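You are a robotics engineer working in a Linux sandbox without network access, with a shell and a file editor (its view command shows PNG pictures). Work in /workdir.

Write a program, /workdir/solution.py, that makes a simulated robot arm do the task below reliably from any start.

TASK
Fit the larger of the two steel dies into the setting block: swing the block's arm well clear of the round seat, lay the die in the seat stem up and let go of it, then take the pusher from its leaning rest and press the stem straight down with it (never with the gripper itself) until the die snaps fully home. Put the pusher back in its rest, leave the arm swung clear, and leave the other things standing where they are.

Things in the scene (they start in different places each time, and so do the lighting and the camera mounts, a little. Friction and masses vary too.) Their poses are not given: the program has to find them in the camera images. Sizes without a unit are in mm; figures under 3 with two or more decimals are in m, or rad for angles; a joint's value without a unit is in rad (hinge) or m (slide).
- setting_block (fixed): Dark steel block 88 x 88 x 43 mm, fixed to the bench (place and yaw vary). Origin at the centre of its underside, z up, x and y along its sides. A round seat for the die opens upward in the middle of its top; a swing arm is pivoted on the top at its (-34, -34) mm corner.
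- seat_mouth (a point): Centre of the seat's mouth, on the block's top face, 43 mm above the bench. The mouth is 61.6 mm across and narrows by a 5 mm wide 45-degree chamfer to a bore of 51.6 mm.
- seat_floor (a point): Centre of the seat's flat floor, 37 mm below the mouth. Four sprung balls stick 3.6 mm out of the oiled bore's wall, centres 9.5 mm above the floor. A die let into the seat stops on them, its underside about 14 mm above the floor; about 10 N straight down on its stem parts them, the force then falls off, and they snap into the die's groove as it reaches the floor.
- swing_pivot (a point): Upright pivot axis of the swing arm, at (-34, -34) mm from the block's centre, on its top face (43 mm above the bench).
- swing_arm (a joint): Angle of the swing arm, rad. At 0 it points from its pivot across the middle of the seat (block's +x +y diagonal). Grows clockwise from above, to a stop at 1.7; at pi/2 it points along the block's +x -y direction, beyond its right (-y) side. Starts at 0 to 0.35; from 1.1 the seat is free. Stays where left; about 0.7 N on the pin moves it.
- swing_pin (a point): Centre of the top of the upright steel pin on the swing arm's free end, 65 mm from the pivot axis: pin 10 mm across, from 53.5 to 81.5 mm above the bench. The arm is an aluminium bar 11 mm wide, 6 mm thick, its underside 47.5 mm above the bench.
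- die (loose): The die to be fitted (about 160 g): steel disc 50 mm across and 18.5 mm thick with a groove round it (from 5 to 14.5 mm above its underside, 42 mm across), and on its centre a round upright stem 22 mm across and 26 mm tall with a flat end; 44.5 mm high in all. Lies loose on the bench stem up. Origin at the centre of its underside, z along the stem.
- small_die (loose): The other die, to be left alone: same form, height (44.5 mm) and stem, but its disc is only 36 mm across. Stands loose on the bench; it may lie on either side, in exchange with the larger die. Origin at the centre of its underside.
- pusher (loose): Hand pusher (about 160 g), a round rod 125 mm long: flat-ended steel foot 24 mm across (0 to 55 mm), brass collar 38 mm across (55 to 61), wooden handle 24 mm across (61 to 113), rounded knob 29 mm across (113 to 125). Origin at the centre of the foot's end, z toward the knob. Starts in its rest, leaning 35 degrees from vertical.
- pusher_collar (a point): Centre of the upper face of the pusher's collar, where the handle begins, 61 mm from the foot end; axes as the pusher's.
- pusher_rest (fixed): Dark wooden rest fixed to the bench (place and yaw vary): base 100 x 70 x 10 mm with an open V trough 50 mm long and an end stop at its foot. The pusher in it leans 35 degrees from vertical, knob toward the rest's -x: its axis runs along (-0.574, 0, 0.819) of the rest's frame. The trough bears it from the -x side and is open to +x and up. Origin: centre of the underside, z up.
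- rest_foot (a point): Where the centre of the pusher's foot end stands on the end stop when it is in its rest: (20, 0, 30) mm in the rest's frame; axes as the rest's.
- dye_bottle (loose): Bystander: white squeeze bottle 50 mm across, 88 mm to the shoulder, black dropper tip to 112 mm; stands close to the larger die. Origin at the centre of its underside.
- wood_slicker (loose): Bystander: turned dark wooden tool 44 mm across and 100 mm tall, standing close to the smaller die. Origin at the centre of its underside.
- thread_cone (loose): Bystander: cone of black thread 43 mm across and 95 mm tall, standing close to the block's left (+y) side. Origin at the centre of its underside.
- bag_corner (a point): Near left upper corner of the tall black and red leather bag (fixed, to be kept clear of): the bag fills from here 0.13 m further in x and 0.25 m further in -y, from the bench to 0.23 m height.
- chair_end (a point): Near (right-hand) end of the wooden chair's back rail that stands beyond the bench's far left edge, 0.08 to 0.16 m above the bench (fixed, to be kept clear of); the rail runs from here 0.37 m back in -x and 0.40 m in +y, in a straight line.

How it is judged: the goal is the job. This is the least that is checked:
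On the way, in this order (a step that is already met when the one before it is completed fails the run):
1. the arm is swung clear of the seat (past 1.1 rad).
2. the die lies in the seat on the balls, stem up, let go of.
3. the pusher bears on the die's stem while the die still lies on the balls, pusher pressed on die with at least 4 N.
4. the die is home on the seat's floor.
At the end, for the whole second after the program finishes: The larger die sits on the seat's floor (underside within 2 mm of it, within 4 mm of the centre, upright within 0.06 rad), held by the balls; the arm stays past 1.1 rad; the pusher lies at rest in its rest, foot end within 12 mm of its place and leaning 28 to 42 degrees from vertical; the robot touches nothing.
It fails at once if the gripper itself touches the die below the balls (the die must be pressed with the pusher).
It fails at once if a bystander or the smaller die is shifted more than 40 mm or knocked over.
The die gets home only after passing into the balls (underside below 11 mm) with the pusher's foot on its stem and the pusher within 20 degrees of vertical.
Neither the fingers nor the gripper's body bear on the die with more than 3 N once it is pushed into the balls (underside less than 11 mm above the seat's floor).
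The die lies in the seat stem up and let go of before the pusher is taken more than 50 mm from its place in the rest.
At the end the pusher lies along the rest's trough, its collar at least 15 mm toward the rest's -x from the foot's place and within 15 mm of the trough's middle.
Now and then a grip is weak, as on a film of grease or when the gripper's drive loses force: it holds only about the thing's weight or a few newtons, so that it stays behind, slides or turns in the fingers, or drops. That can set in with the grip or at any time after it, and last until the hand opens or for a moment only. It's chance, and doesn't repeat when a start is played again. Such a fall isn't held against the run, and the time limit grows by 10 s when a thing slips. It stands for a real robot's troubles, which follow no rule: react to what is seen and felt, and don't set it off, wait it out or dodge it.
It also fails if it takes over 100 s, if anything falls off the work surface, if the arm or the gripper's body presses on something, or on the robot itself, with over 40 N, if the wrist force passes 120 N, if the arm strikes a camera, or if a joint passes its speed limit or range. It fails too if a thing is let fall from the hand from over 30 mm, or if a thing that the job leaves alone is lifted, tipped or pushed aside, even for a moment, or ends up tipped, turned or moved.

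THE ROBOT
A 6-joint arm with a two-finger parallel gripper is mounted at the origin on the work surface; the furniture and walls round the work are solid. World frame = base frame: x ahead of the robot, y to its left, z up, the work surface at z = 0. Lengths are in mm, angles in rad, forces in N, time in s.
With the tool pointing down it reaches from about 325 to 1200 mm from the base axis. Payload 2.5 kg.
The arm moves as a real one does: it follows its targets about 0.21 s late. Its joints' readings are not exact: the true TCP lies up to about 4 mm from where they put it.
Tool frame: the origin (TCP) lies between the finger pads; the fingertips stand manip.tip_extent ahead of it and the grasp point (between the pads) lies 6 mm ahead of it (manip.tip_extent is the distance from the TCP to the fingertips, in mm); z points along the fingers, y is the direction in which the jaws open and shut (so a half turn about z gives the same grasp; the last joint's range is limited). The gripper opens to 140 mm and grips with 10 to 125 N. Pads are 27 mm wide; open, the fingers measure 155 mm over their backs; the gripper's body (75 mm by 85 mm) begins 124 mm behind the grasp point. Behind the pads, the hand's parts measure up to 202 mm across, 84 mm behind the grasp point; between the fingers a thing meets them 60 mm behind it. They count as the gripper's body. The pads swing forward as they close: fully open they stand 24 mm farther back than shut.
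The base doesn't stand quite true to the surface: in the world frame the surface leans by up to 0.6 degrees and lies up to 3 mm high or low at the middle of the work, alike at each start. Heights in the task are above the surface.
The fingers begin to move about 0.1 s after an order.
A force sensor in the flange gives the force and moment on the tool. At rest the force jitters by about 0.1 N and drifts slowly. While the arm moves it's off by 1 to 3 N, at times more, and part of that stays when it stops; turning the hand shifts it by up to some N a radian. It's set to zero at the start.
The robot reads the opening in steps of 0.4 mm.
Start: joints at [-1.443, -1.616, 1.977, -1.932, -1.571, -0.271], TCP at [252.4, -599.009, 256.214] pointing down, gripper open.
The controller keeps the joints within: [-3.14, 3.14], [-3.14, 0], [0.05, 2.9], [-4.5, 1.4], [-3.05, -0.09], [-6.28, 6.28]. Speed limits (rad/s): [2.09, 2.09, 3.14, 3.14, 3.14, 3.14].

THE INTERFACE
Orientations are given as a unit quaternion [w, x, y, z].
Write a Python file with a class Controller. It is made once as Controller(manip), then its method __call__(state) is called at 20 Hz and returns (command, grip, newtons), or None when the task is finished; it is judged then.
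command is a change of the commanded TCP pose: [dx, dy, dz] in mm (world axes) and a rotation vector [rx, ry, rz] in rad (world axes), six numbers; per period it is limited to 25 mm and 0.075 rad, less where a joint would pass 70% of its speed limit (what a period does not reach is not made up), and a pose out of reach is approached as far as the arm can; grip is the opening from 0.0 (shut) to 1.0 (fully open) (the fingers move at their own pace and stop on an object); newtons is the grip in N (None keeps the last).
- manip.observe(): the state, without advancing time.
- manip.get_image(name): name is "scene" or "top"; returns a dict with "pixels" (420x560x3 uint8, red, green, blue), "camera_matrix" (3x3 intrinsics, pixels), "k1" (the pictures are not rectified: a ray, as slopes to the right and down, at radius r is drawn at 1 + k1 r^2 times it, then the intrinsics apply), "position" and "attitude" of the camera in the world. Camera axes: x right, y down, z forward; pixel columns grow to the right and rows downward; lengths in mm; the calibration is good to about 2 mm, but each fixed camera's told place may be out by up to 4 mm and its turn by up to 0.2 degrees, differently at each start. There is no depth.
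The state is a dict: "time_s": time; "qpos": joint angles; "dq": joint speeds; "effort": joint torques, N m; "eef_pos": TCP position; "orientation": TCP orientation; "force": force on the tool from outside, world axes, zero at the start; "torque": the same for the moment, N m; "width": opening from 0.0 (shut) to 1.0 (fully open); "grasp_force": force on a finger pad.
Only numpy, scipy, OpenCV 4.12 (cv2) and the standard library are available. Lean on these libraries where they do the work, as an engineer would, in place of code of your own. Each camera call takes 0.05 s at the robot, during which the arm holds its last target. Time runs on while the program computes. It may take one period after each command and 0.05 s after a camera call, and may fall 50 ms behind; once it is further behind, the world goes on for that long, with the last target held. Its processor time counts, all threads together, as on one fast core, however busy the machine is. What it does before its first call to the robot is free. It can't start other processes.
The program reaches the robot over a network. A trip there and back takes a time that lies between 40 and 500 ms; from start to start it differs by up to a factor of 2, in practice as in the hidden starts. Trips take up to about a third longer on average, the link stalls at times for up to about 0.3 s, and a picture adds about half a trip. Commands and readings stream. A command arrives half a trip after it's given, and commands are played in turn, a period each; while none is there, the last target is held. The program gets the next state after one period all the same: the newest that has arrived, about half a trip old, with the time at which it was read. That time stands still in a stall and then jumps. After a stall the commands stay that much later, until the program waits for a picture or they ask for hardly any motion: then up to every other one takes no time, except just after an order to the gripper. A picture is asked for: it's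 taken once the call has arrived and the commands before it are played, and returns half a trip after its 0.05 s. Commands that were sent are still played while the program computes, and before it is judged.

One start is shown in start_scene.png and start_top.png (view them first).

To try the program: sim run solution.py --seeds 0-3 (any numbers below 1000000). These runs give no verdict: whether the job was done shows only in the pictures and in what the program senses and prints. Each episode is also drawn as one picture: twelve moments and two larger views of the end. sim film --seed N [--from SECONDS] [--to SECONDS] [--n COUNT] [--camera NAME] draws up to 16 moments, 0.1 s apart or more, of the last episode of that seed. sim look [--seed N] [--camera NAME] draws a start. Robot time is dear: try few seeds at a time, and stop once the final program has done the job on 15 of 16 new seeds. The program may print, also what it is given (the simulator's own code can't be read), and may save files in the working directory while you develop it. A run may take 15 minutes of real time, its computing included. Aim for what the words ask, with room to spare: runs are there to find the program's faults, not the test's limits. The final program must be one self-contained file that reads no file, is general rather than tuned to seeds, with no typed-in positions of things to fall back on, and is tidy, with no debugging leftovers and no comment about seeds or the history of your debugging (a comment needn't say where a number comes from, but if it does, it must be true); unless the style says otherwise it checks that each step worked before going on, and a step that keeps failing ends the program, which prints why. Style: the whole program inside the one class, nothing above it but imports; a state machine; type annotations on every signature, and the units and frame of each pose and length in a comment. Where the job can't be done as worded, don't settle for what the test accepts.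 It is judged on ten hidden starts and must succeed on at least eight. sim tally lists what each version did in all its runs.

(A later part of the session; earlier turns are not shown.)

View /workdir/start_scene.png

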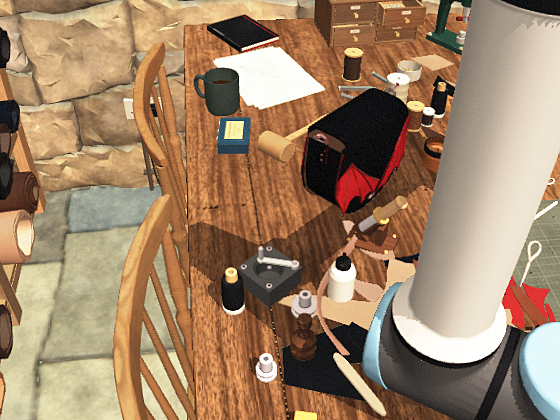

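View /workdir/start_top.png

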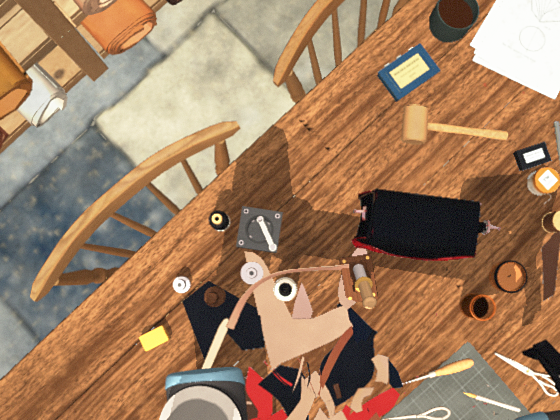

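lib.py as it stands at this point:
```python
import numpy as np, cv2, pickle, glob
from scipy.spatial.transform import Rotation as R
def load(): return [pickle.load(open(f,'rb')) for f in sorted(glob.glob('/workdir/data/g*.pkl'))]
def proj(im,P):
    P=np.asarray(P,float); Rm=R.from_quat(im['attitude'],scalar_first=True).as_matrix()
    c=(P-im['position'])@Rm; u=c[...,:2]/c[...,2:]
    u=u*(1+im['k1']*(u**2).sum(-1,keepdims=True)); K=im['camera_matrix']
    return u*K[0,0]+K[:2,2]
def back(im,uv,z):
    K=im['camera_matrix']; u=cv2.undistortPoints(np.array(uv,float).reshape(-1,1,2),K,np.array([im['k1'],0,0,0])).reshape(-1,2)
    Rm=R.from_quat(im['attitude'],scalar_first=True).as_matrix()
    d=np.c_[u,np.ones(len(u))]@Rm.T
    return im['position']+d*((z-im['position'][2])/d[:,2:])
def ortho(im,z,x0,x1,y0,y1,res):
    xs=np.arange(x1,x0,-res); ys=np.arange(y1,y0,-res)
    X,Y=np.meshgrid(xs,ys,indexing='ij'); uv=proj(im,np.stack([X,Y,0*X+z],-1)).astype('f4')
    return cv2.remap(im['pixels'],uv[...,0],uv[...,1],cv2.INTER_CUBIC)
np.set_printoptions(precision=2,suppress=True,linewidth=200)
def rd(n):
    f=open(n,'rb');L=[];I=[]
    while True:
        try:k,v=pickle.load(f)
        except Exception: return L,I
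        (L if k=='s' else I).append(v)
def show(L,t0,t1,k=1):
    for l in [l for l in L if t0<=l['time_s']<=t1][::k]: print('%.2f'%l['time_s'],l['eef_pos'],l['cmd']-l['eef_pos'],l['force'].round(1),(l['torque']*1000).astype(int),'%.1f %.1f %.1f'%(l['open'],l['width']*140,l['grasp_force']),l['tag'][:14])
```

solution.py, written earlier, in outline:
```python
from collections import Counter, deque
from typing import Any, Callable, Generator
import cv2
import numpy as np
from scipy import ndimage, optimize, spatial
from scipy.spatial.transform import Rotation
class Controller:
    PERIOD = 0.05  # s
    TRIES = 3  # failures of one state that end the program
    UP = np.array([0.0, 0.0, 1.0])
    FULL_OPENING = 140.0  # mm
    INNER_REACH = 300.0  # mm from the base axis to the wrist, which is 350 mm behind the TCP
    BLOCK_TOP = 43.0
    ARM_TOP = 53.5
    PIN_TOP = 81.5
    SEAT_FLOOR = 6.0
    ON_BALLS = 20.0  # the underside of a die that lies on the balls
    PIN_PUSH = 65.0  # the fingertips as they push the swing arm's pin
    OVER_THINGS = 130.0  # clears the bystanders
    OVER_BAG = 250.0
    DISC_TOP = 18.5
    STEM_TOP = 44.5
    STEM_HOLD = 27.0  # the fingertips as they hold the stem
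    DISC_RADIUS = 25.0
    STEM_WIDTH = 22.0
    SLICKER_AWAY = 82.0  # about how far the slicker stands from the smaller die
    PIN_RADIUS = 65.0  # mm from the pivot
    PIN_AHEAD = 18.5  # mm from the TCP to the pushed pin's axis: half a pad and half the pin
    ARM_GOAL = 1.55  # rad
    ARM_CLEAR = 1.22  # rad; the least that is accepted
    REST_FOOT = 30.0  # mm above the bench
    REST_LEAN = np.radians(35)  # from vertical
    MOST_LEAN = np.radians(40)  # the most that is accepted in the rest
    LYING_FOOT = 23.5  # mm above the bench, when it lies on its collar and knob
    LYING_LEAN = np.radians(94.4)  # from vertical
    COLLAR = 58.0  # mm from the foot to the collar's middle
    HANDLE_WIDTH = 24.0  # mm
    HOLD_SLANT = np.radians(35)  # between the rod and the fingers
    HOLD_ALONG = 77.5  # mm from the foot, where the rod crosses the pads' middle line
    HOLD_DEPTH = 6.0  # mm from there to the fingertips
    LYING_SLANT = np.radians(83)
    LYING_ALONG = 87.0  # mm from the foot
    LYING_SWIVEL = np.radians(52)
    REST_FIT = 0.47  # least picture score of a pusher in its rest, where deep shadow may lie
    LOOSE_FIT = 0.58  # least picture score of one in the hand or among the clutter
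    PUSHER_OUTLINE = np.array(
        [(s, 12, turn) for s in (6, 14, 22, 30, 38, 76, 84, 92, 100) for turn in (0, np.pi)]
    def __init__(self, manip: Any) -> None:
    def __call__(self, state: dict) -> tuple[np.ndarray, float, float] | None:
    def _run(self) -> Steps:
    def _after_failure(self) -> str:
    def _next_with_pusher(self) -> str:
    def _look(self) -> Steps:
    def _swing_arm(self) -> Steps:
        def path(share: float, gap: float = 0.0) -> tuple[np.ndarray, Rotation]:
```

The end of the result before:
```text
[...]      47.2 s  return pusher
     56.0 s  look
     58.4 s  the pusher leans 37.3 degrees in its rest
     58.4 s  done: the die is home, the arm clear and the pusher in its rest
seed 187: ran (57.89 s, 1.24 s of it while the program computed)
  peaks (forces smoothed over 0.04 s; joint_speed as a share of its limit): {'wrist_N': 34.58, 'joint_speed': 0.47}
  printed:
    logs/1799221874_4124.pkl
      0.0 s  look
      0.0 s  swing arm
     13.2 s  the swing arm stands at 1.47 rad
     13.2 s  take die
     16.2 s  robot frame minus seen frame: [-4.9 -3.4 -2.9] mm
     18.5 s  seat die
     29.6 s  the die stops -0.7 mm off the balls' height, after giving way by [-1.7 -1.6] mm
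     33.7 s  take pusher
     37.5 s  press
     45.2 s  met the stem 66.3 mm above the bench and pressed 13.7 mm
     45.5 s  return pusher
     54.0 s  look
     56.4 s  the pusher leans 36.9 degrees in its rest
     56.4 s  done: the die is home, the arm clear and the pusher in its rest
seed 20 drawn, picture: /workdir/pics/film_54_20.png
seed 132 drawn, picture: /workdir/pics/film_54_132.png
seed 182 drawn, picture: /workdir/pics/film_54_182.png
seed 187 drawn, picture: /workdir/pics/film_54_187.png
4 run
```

```bash
cd /workdir && cat > td.py <<'EOF'
from lib import *
import sys
T=[]
for n in sorted(glob.glob('logs/*'))[-int(sys.argv[1]):]:
  L,I=rd(n); J=[i for i in I if i[0]=='top']; a,b=(J[i][2]['pixels'][170:330,160:420,::-1] for i in(0,-1))
  T.append(cv2.resize(np.hstack([a,b,cv2.absdiff(a,b)]),None,fx=2,fy=2,interpolation=cv2.INTER_CUBIC))
  o={}
  for l in L: o.setdefault(l['tag'][:12],[]).append(l['force'])
  print(n[-8:-4],{k:np.ptp(v,axis=0).round(1).tolist() for k,v in o.items()})
cv2.imwrite('t.png',np.vstack(T))
EOF
python3 td.py 4
```

View /workdir/t.png

View /workdir/pics/film_54_132.png

```text
4119 {'swing arm': [10.5, 4.4, 15.9], 'take die': [5.9, 4.4, 2.5], 'robot frame ': [2.2, 2.9, 7.0], 'seat die': [2.2, 2.1, 4.3], 'the die stop': [15.7, 10.5, 5.9], 'take pusher': [5.9, 4.3, 10.9], 'the grip is ': [6.8, 3.4, 13.1], 'press': [4.2, 8.2, 32.2], 'met the stem': [3.2, 7.5, 38.3], 'return pushe': [11.2, 6.8, 13.8], 'look': [3.4, 3.3, 3.3], 'done: the di': [0.0, 0.0, 0.0]}
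4124 {'swing arm': [5.2, 5.2, 13.8], 'take die': [2.0, 1.1, 3.0], 'robot frame ': [2.4, 1.4, 6.7], 'seat die': [6.9, 6.1, 13.5], 'the die stop': [5.3, 11.1, 4.5], 'take pusher': [12.3, 8.3, 21.8], 'press': [5.4, 5.4, 25.9], 'met the stem': [4.5, 6.1, 38.9], 'return pushe': [8.9, 7.0, 16.3], 'look': [2.8, 4.3, 3.5], 'done: the di': [0.0, 0.0, 0.0]}
4115 {'swing arm': [10.8, 6.8, 15.7], 'take die': [4.8, 1.9, 2.6], 'robot frame ': [2.7, 1.5, 8.3], 'seat die': [5.3, 2.2, 10.8], 'the die stop': [8.6, 11.5, 6.5], 'take pusher': [9.5, 9.6, 19.6], 'press': [6.2, 5.4, 28.2], 'met the stem': [2.1, 5.1, 39.3], 'return pushe': [17.5, 6.3, 20.4], 'look': [2.5, 3.2, 4.2], 'done: the di': [0.0, 0.0, 0.0]}
4118 {'swing arm': [4.8, 4.8, 15.4], 'take die': [2.1, 2.4, 2.4], 'robot frame ': [4.0, 1.9, 12.4], 'seat die': [3.0, 1.8, 5.7], 'the die stop': [3.9, 4.0, 5.5], 'take pusher': [8.3, 4.9, 17.7], 'press': [2.9, 5.2, 26.8], 'met the stem': [2.0, 4.5, 37.5], 'return pushe': [12.0, 6.2, 15.5], 'look': [2.9, 4.9, 3.1], 'done: the di': [0.0, 0.0, 0.0]}
```

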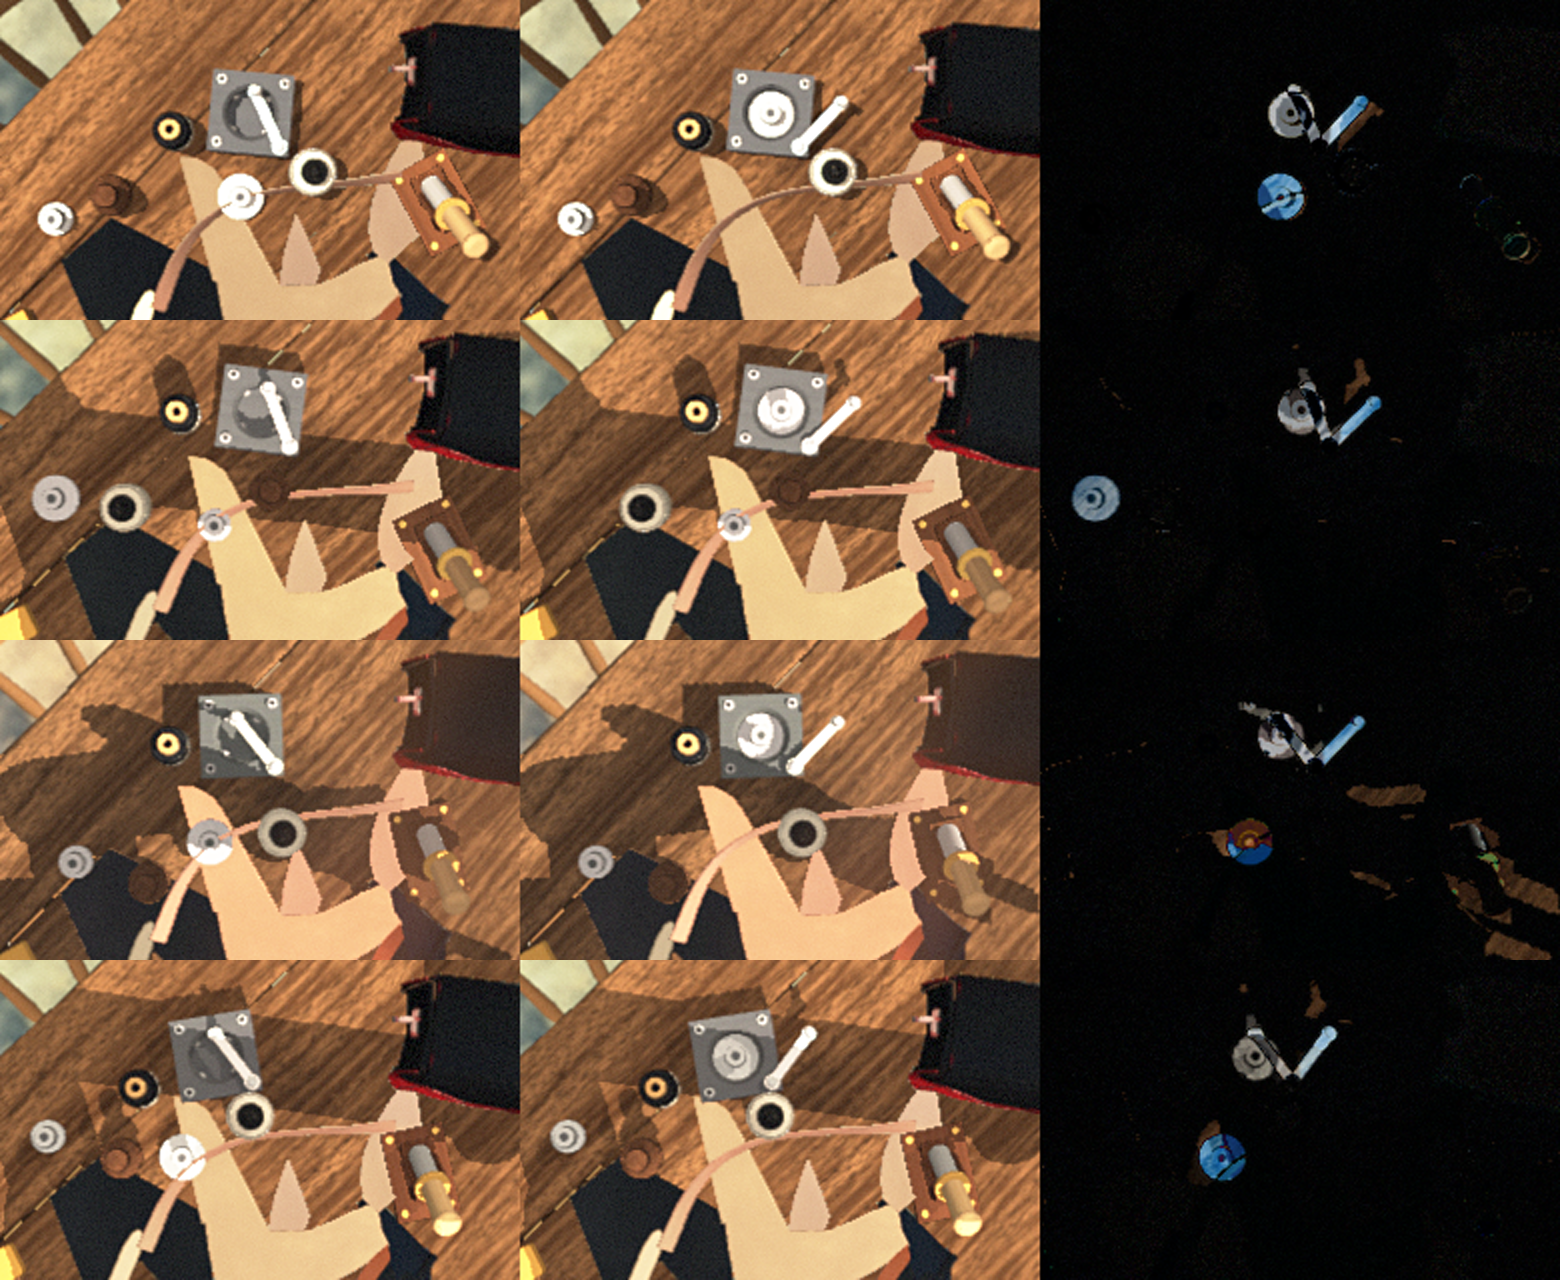

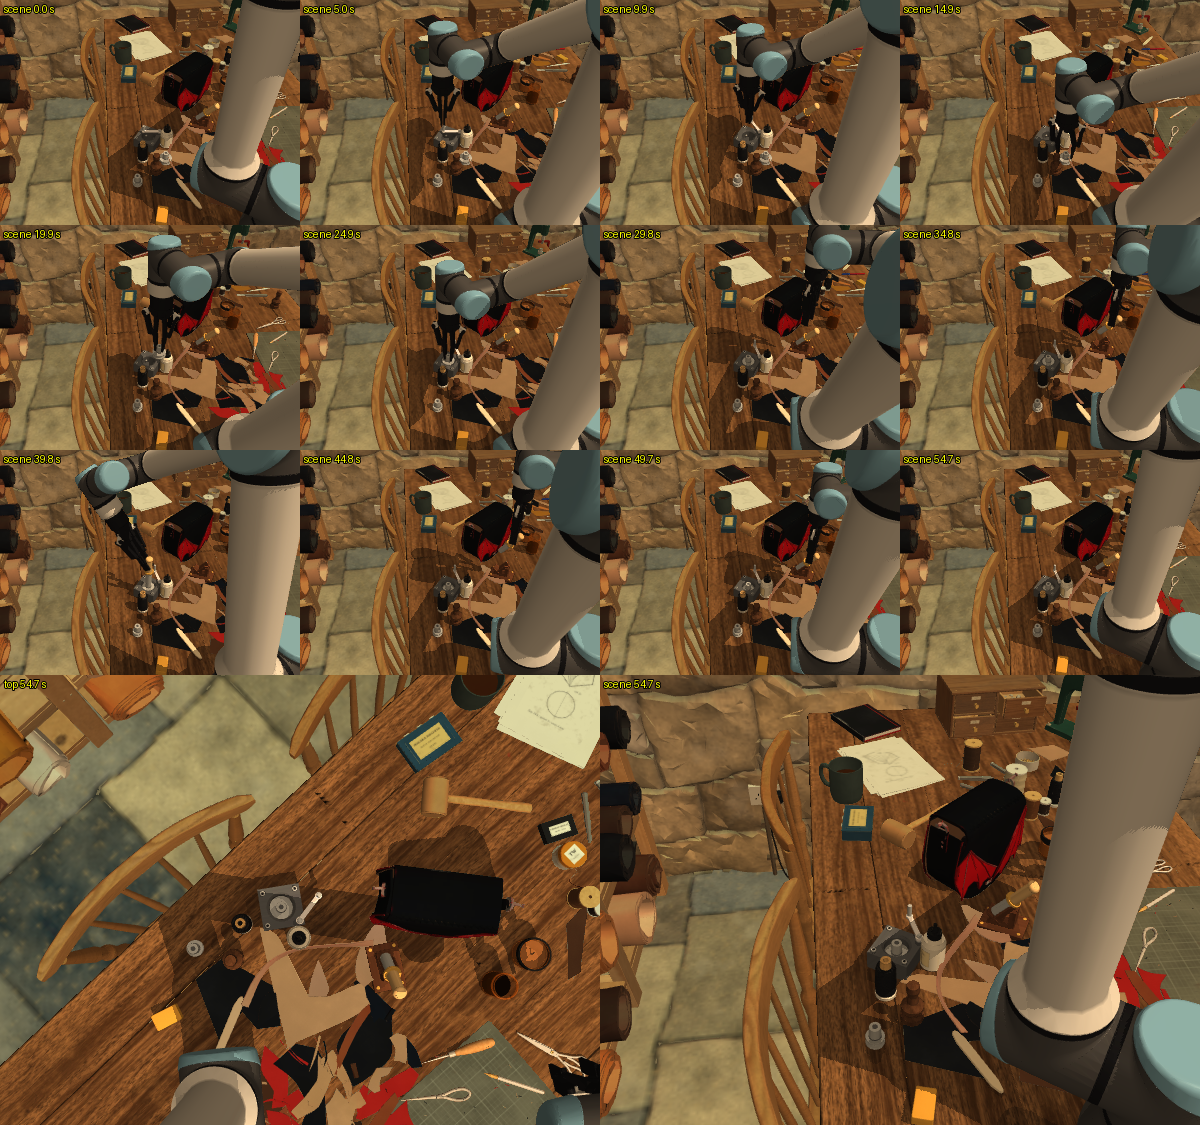

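```bash
cd /workdir && cat > te.py <<'EOF'
from lib import *
from solution import Controller as C
L,I=rd(glob.glob('logs/*_4119.pkl')[0]); J=[i for i in I if i[0]=='top']
a=J[0][2]['pixels'][235:280,295:340].astype('f4')
T=[]
for j in J[1:]:
    b=j[2]['pixels'][235:280,295:340].astype('f4'); print(j[1]['time_s'],cv2.phaseCorrelate(a.mean(2),b.mean(2)))
    T.append(cv2.resize(np.vstack([b,128+4*(b-a)]).clip(0,255).astype('u1')[...,::-1],None,fx=8,fy=8,interpolation=0))
cv2.imwrite('t.png',np.hstack(T)); show(L,12.9,21,2)
EOF
python3 te.py; sim film --seed 182 --from 14 --to 21 --n 8 --camera scene
```

View /workdir/t.png

```text
12.9 ((0.6694169299364532, 0.5346204999947908), 0.7957377009921603)
33.1 ((0.7811900487397949, 0.4950629662172865), 0.7853539643464265)
58.425 ((0.6966797193879124, 0.47001197100551195), 0.7798960186522684)
12.90 [450.78 -96.15 152.2 ] [-3.73  2.56 -0.2 ] [ 3.5 -0.4  0.2] [ 61 173 100] 48.0 4.2 0.0 take die
13.18 [447.34 -93.76 152.03] [-0.32 -0.04 -0.03] [ 3.8 -0.5 -0.2] [  0 112  89] 48.0 4.2 0.0 take die
13.30 [447.15 -93.65 152.01] [-0.16 -0.54 -0.01] [ 3.6 -0.7  0.2] [  1 111  98] 48.0 8.0 0.0 take die
13.40 [447.07 -93.73 152.02] [-0.14 -0.98 -0.02] [ 3.3 -0.6  0.1] [ 10 108  97] 48.0 32.7 0.0 take die
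13.50 [447.02 -93.86 152.  ] [-0.14 -1.43  0.  ] [ 3.  -0.3 -0.2] [ 14 109 105] 48.0 47.9 0.0 take die
13.59 [447.01 -94.15 152.03] [-0.19 -1.75 -0.03] [ 5.3 -0.7 -0.3] [ 14 139 124] 48.0 47.9 0.0 take die
13.69 [446.95 -94.6  152.02] [-0.19 -1.89 -0.02] [ 4.4 -1.1 -0.8] [ 34 126 116] 48.0 47.9 0.0 take die
13.80 [446.9  -95.17 152.02] [-0.19 -1.82 -0.02] [ 5.4 -0.4 -1. ] [ 58 154 148] 48.0 47.9 0.0 take die
13.89 [446.84 -95.68 152.02] [-0.16 -1.7  -0.02] [ 6.3 -1.  -0.4] [ 37 189 166] 48.0 47.9 0.0 take die
14.00 [446.78 -96.31 152.01] [-0.12 -1.29 -0.01] [ 7.5 -1.6 -0.7] [ 69 211 187] 48.0 47.9 0.0 take die
14.09 [446.74 -96.77 152.01] [-0.08 -0.87 -1.24] [ 7.6 -2.9 -0.3] [ 84 207 188] 48.0 47.9 0.0 take die
14.19 [446.69 -97.15 151.99] [-0.03 -0.48 -9.86] [ 8.4 -3.2 -0.8] [ 89 229 210] 48.0 47.9 0.0 take die
14.25 [446.7  -97.34 152.  ] [ -0.05  -0.3  -24.09] [ 8.1 -3.3 -0.6] [ 90 206 202] 48.0 47.9 0.0 take die
14.39 [446.82 -97.64 149.36] [ -0.16   0.   -38.06] [ 8.1 -3.6 -0.1] [116 229 206] 48.0 47.9 0.0 take die
14.49 [446.89 -97.75 143.64] [ -0.24   0.11 -48.16] [ 7.3 -3.5  0.5] [100 214 192] 48.0 47.9 0.0 take die
14.59 [446.98 -97.84 133.34] [ -0.33   0.2  -49.69] [ 8.9 -3.5  1. ] [113 244 220] 48.0 47.9 0.0 take die
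14.69 [447.09 -97.91 119.71] [ -0.44   0.27 -40.71] [ 8.9 -4.1  0.4] [ 91 235 208] 48.0 47.9 0.0 take die
14.80 [447.   -97.88 104.01] [ -0.34   0.25 -27.23] [ 7.9 -3.8 -1. ] [ 97 214 203] 48.0 47.9 0.0 take die
14.90 [446.82 -97.77  92.  ] [ -0.17   0.14 -20.77] [ 8.  -3.5 -0.5] [109 212 201] 48.0 47.9 0.0 take die
15.00 [446.66 -97.65  84.42] [ -0.01   0.02 -20.42] [ 7.6 -2.8 -0. ] [ 95 245 204] 48.0 47.9 0.0 take die
15.10 [446.7  -97.67  79.21] [ -0.05   0.04 -22.43] [ 8.2 -3.7  0.3] [ 96 236 210] 48.0 47.9 0.0 take die
15.20 [446.78 -97.72  73.74] [ -0.13   0.08 -22.52] [ 8.4 -3.4  0.3] [ 92 251 215] 48.0 47.9 0.0 take die
15.30 [446.78 -97.72  67.32] [ -0.13   0.08 -18.32] [ 8.6 -4.1  0.3] [ 96 233 205] 48.0 47.9 0.0 take die
15.40 [446.74 -97.69  60.69] [ -0.08   0.06 -11.69] [ 8.  -3.5  0. ] [101 213 213] 48.0 47.9 0.0 take die
15.50 [446.65 -97.64  55.11] [ 0.    0.01 -6.11] [ 7.4 -4.   0.1] [110 208 204] 48.0 47.9 0.0 take die
15.60 [446.6  -97.61  51.75] [ 0.06 -0.02 -2.75] [ 7.8 -4.3  0.7] [ 99 235 213] 48.0 47.9 0.0 take die
15.63 [446.6  -97.61  51.06] [ 0.05 -0.03 -2.06] [ 7.9 -4.2  0.3] [103 232 224] 48.0 47.9 0.0 take die
15.80 [446.62 -97.63  49.47] [ 0.04 -0.   -0.47] [ 7.6 -4.1  0.1] [120 218 205] 48.0 47.9 0.0 take die
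15.90 [446.62 -97.62  49.19] [-0.54  0.68 -0.19] [ 7.8 -4.3  0.2] [114 237 215] 48.0 47.9 0.0 take die
16.00 [446.65 -97.64  49.09] [-1.71  2.09 -0.09] [ 8.2 -4.3  0.1] [113 229 221] 48.0 47.9 0.0 take die
16.09 [446.63 -97.58  49.05] [-2.84  3.42 -0.05] [ 8.1 -4.6  0.3] [ 95 228 216] 48.0 47.9 0.0 take die
16.20 [446.16 -97.03  49.05] [-3.18  3.86 -0.05] [ 7.5 -4.2  0.7] [ 90 215 205] 48.0 47.9 0.0 take die
16.30 [445.33 -96.02  49.02] [-3.18  3.86 -0.02] [ 7.2 -3.9 -0.1] [100 198 206] 48.0 47.9 0.0 take die
16.40 [444.37 -94.85  49.02] [-3.18  3.86 -0.02] [ 7.9 -4.4 -0.7] [112 238 221] 48.0 47.9 0.0 take die
16.50 [443.46 -93.76  49.01] [-3.17  3.86 -0.01] [ 8.1 -4.2 -0.3] [106 231 223] 48.0 47.9 0.0 take die
16.60 [442.6  -92.72  49.01] [-3.17  3.87 -0.01] [ 8.2 -4.6 -0.4] [113 240 223] 48.0 47.9 0.0 take die
16.69 [441.8  -91.74  49.03] [-3.17  3.87 -0.03] [ 8.5 -4.7 -0.3] [119 233 214] 48.0 47.9 0.0 take die
16.80 [440.81 -90.54  49.02] [-3.17  3.87 -0.02] [ 8.3 -4.4  0.3] [117 226 225] 48.0 47.9 0.0 take die
16.89 [440.01 -89.57  49.02] [-3.17  3.87 -0.02] [ 8.4 -4.5 -0.7] [128 222 218] 48.0 47.9 0.0 take die
16.99 [439.14 -88.5   49.03] [-3.17  3.86 -0.03] [ 7.6 -4.2 -0.8] [120 218 230] 48.0 47.9 0.0 take die
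17.10 [438.2  -87.33  49.05] [ 0.79 -0.69 -0.05] [ 8.6 -4.8 -0.6] [ 47 170 220] 48.0 47.9 0.1 robot frame mi
17.19 [437.38 -86.35  49.03] [ 7.22 -7.98 -0.03] [ 8.2 -4.8 -0.6] [ 51 169 226] 48.0 47.9 0.2 robot frame mi
17.29 [437.02 -85.9   49.04] [ 10.61 -11.83  -0.04] [ 8.1 -4.4 -0.4] [177 282 225] 48.0 47.9 0.0 robot frame mi
17.40 [438.91 -87.99  48.95] [ 8.71 -9.74  0.05] [ 7.6 -4.3  0.3] [156 280 217] 48.0 47.9 0.0 robot frame mi
17.50 [442.47 -91.9   49.05] [ 5.16 -5.83 -0.05] [ 7.9 -3.5 -0.3] [ 84 195 203] 48.0 47.9 0.0 robot frame mi
17.59 [445.06 -94.84  49.07] [ 2.56 -2.89 -0.07] [ 8.2 -3.6 -0.4] [ 58 195 210] 48.0 47.9 0.0 robot frame mi
17.70 [446.62 -96.59  49.06] [ 1.01 -1.14 -0.06] [ 7.8 -2.8 -0.4] [ 67 191 194] 44.0 47.9 0.0 robot frame mi
17.79 [447.18 -97.22  49.04] [ 0.45 -0.51 -0.04] [ 7.8 -3.3 -0.4] [ 81 225 196] 40.0 47.9 0.0 robot frame mi
17.90 [447.46 -97.55  49.02] [ 0.17 -0.18 -0.02] [ 8.2 -3.2 -0.3] [ 76 213 192] 36.0 46.0 0.0 robot frame mi
18.00 [447.58 -97.66  49.02] [ 0.05 -0.07 -0.02] [ 7.8 -3.3 -0.6] [ 86 219 191] 32.0 42.2 0.0 robot frame mi
18.10 [447.61 -97.71  49.02] [ 0.02 -0.02 -0.02] [ 7.9 -3.4 -0.7] [105 213 199] 28.0 38.0 0.0 robot frame mi
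18.19 [447.63 -97.73  49.03] [-0.   -0.   -0.03] [ 8.1 -3.4 -0.4] [ 96 216 195] 24.0 34.2 0.0 robot frame mi
18.30 [447.63 -97.74  49.03] [-0.01  0.01 -0.03] [ 8.  -3.7 -0.7] [ 96 213 221] 20.0 30.0 0.0 robot frame mi
18.40 [447.6  -97.71  49.  ] [ 0.02 -0.02  0.  ] [ 7.7 -3.4 -0.3] [102 208 207] 0.0 26.2 0.0 robot frame mi
18.42 [447.62 -97.73  49.02] [ 0.01  0.   -0.02] [ 7.6 -3.2 -0.3] [ 85 214 197] 0.0 25.1 0.0 robot frame mi
18.59 [447.86 -97.88  49.26] [-0.23  0.15 -0.26] [ 7.2 -3.   4.1] [360 464 207] 0.0 19.0 39.4 robot frame mi
18.70 [447.85 -97.86  49.24] [-0.22  0.13 -0.24] [ 7.  -2.6  4.4] [311 493 213] 0.0 19.0 39.4 robot frame mi
18.80 [447.85 -97.9   49.26] [-0.22  0.17  2.09] [ 7.1 -3.1  4.7] [307 500 205] 0.0 19.0 39.4 robot frame mi
18.89 [447.85 -97.86  49.24] [-0.22  0.13  7.26] [ 7.1 -3.3  4.5] [314 495 208] 0.0 19.0 39.4 robot frame mi
18.98 [447.86 -97.88  49.28] [-0.23  0.15 12.37] [ 8.3 -3.7  1.4] [ 96  80 207] 0.0 19.0 39.3 robot frame mi
19.10 [447.48 -97.63  50.11] [ 0.15 -0.1  13.89] [ 7.9 -3.6 -1.9] [ 98 227 206] 0.0 19.0 39.0 robot frame mi
19.20 [447.47 -97.62  53.07] [ 0.15 -0.11 10.93] [ 8.5 -3.6 -2.3] [107 222 221] 0.0 19.0 39.0 robot frame mi
19.29 [447.53 -97.66  56.83] [ 0.1  -0.07  7.17] [ 9.  -3.4 -1.5] [117 237 207] 0.0 19.0 39.0 robot frame mi
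19.40 [447.6  -97.72  60.65] [ 0.03 -0.01  3.35] [ 8.6 -3.8 -1.2] [108 218 210] 0.0 19.0 39.0 robot frame mi
19.49 [447.6  -97.73  62.43] [0.02 0.   6.52] [ 8.2 -4.1 -2.3] [132 200 211] 0.0 19.0 39.0 seat die
19.49 [447.6  -97.73  62.43] [ 0.02  0.   19.54] [ 8.2 -4.1 -2.3] [132 200 211] 0.0 19.0 39.0 seat die
19.69 [447.54 -97.69  64.04] [ 0.09 -0.04 36.34] [ 7.8 -4.6 -2.3] [130 211 218] 0.0 19.0 39.0 seat die
19.80 [447.49 -97.65  64.83] [ 0.14 -0.08 56.67] [ 7.7 -4.2 -2.3] [115 210 216] 0.0 19.0 39.0 seat die
19.90 [447.36 -97.56  68.  ] [ 0.27 -0.17 74.61] [ 8.7 -3.8 -2.9] [111 237 209] 0.0 19.0 39.0 seat die
20.00 [447.39 -97.6   76.58] [ 0.24 -0.13 84.46] [ 8.  -3.3 -3.4] [113 206 196] 0.0 19.0 39.0 seat die
20.10 [447.61 -97.75  90.53] [ 0.01  0.02 83.53] [ 7.8 -3.  -2. ] [101 230 202] 0.0 19.0 39.0 seat die
20.19 [447.9  -97.94 106.8 ] [-0.27  0.21 72.2 ] [ 8.7 -4.2 -2.4] [119 225 222] 0.0 19.0 39.0 seat die
20.29 [448.16 -98.1  126.25] [ 4.48 -0.31 52.75] [ 7.8 -3.9 -2.8] [120 192 214] 0.0 19.0 39.0 seat die
20.40 [448.27 -98.15 146.56] [17.27 -2.01 32.44] [ 8.  -4.  -1.5] [122 215 211] 0.0 19.0 39.0 seat die
20.49 [448.23 -98.13 160.7 ] [34.96 -4.42 18.3 ] [ 6.8 -4.7 -0.8] [126 201 217] 0.0 19.0 39.0 seat die
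20.59 [448.44 -98.03 170.68] [53.98 -7.12  8.31] [ 7.7 -3.2 -0.7] [119 307 213] 0.0 19.0 39.0 seat die
20.70 [451.78 -98.36 175.67] [68.29 -9.18  3.33] [ 6.9 -3.9 -1.7] [146 357 199] 0.0 19.0 39.0 seat die
20.80 [460.3  -99.51 177.71] [72.69 -9.79  1.29] [ 7.  -4.5 -1.6] [142 354 201] 0.0 19.0 39.0 seat die
20.89 [ 472.46 -101.26  178.64] [65.53 -8.71  0.36] [ 7.  -2.9 -2. ] [129 301 202] 0.0 19.0 39.0 seat die
20.99 [ 488.73 -103.56  179.16] [49.26 -6.41 -4.98] [ 8.2 -3.9 -1.3] [107 234 206] 0.0 19.0 39.0 seat die
picture: /workdir/pics/part_6_182.png
```

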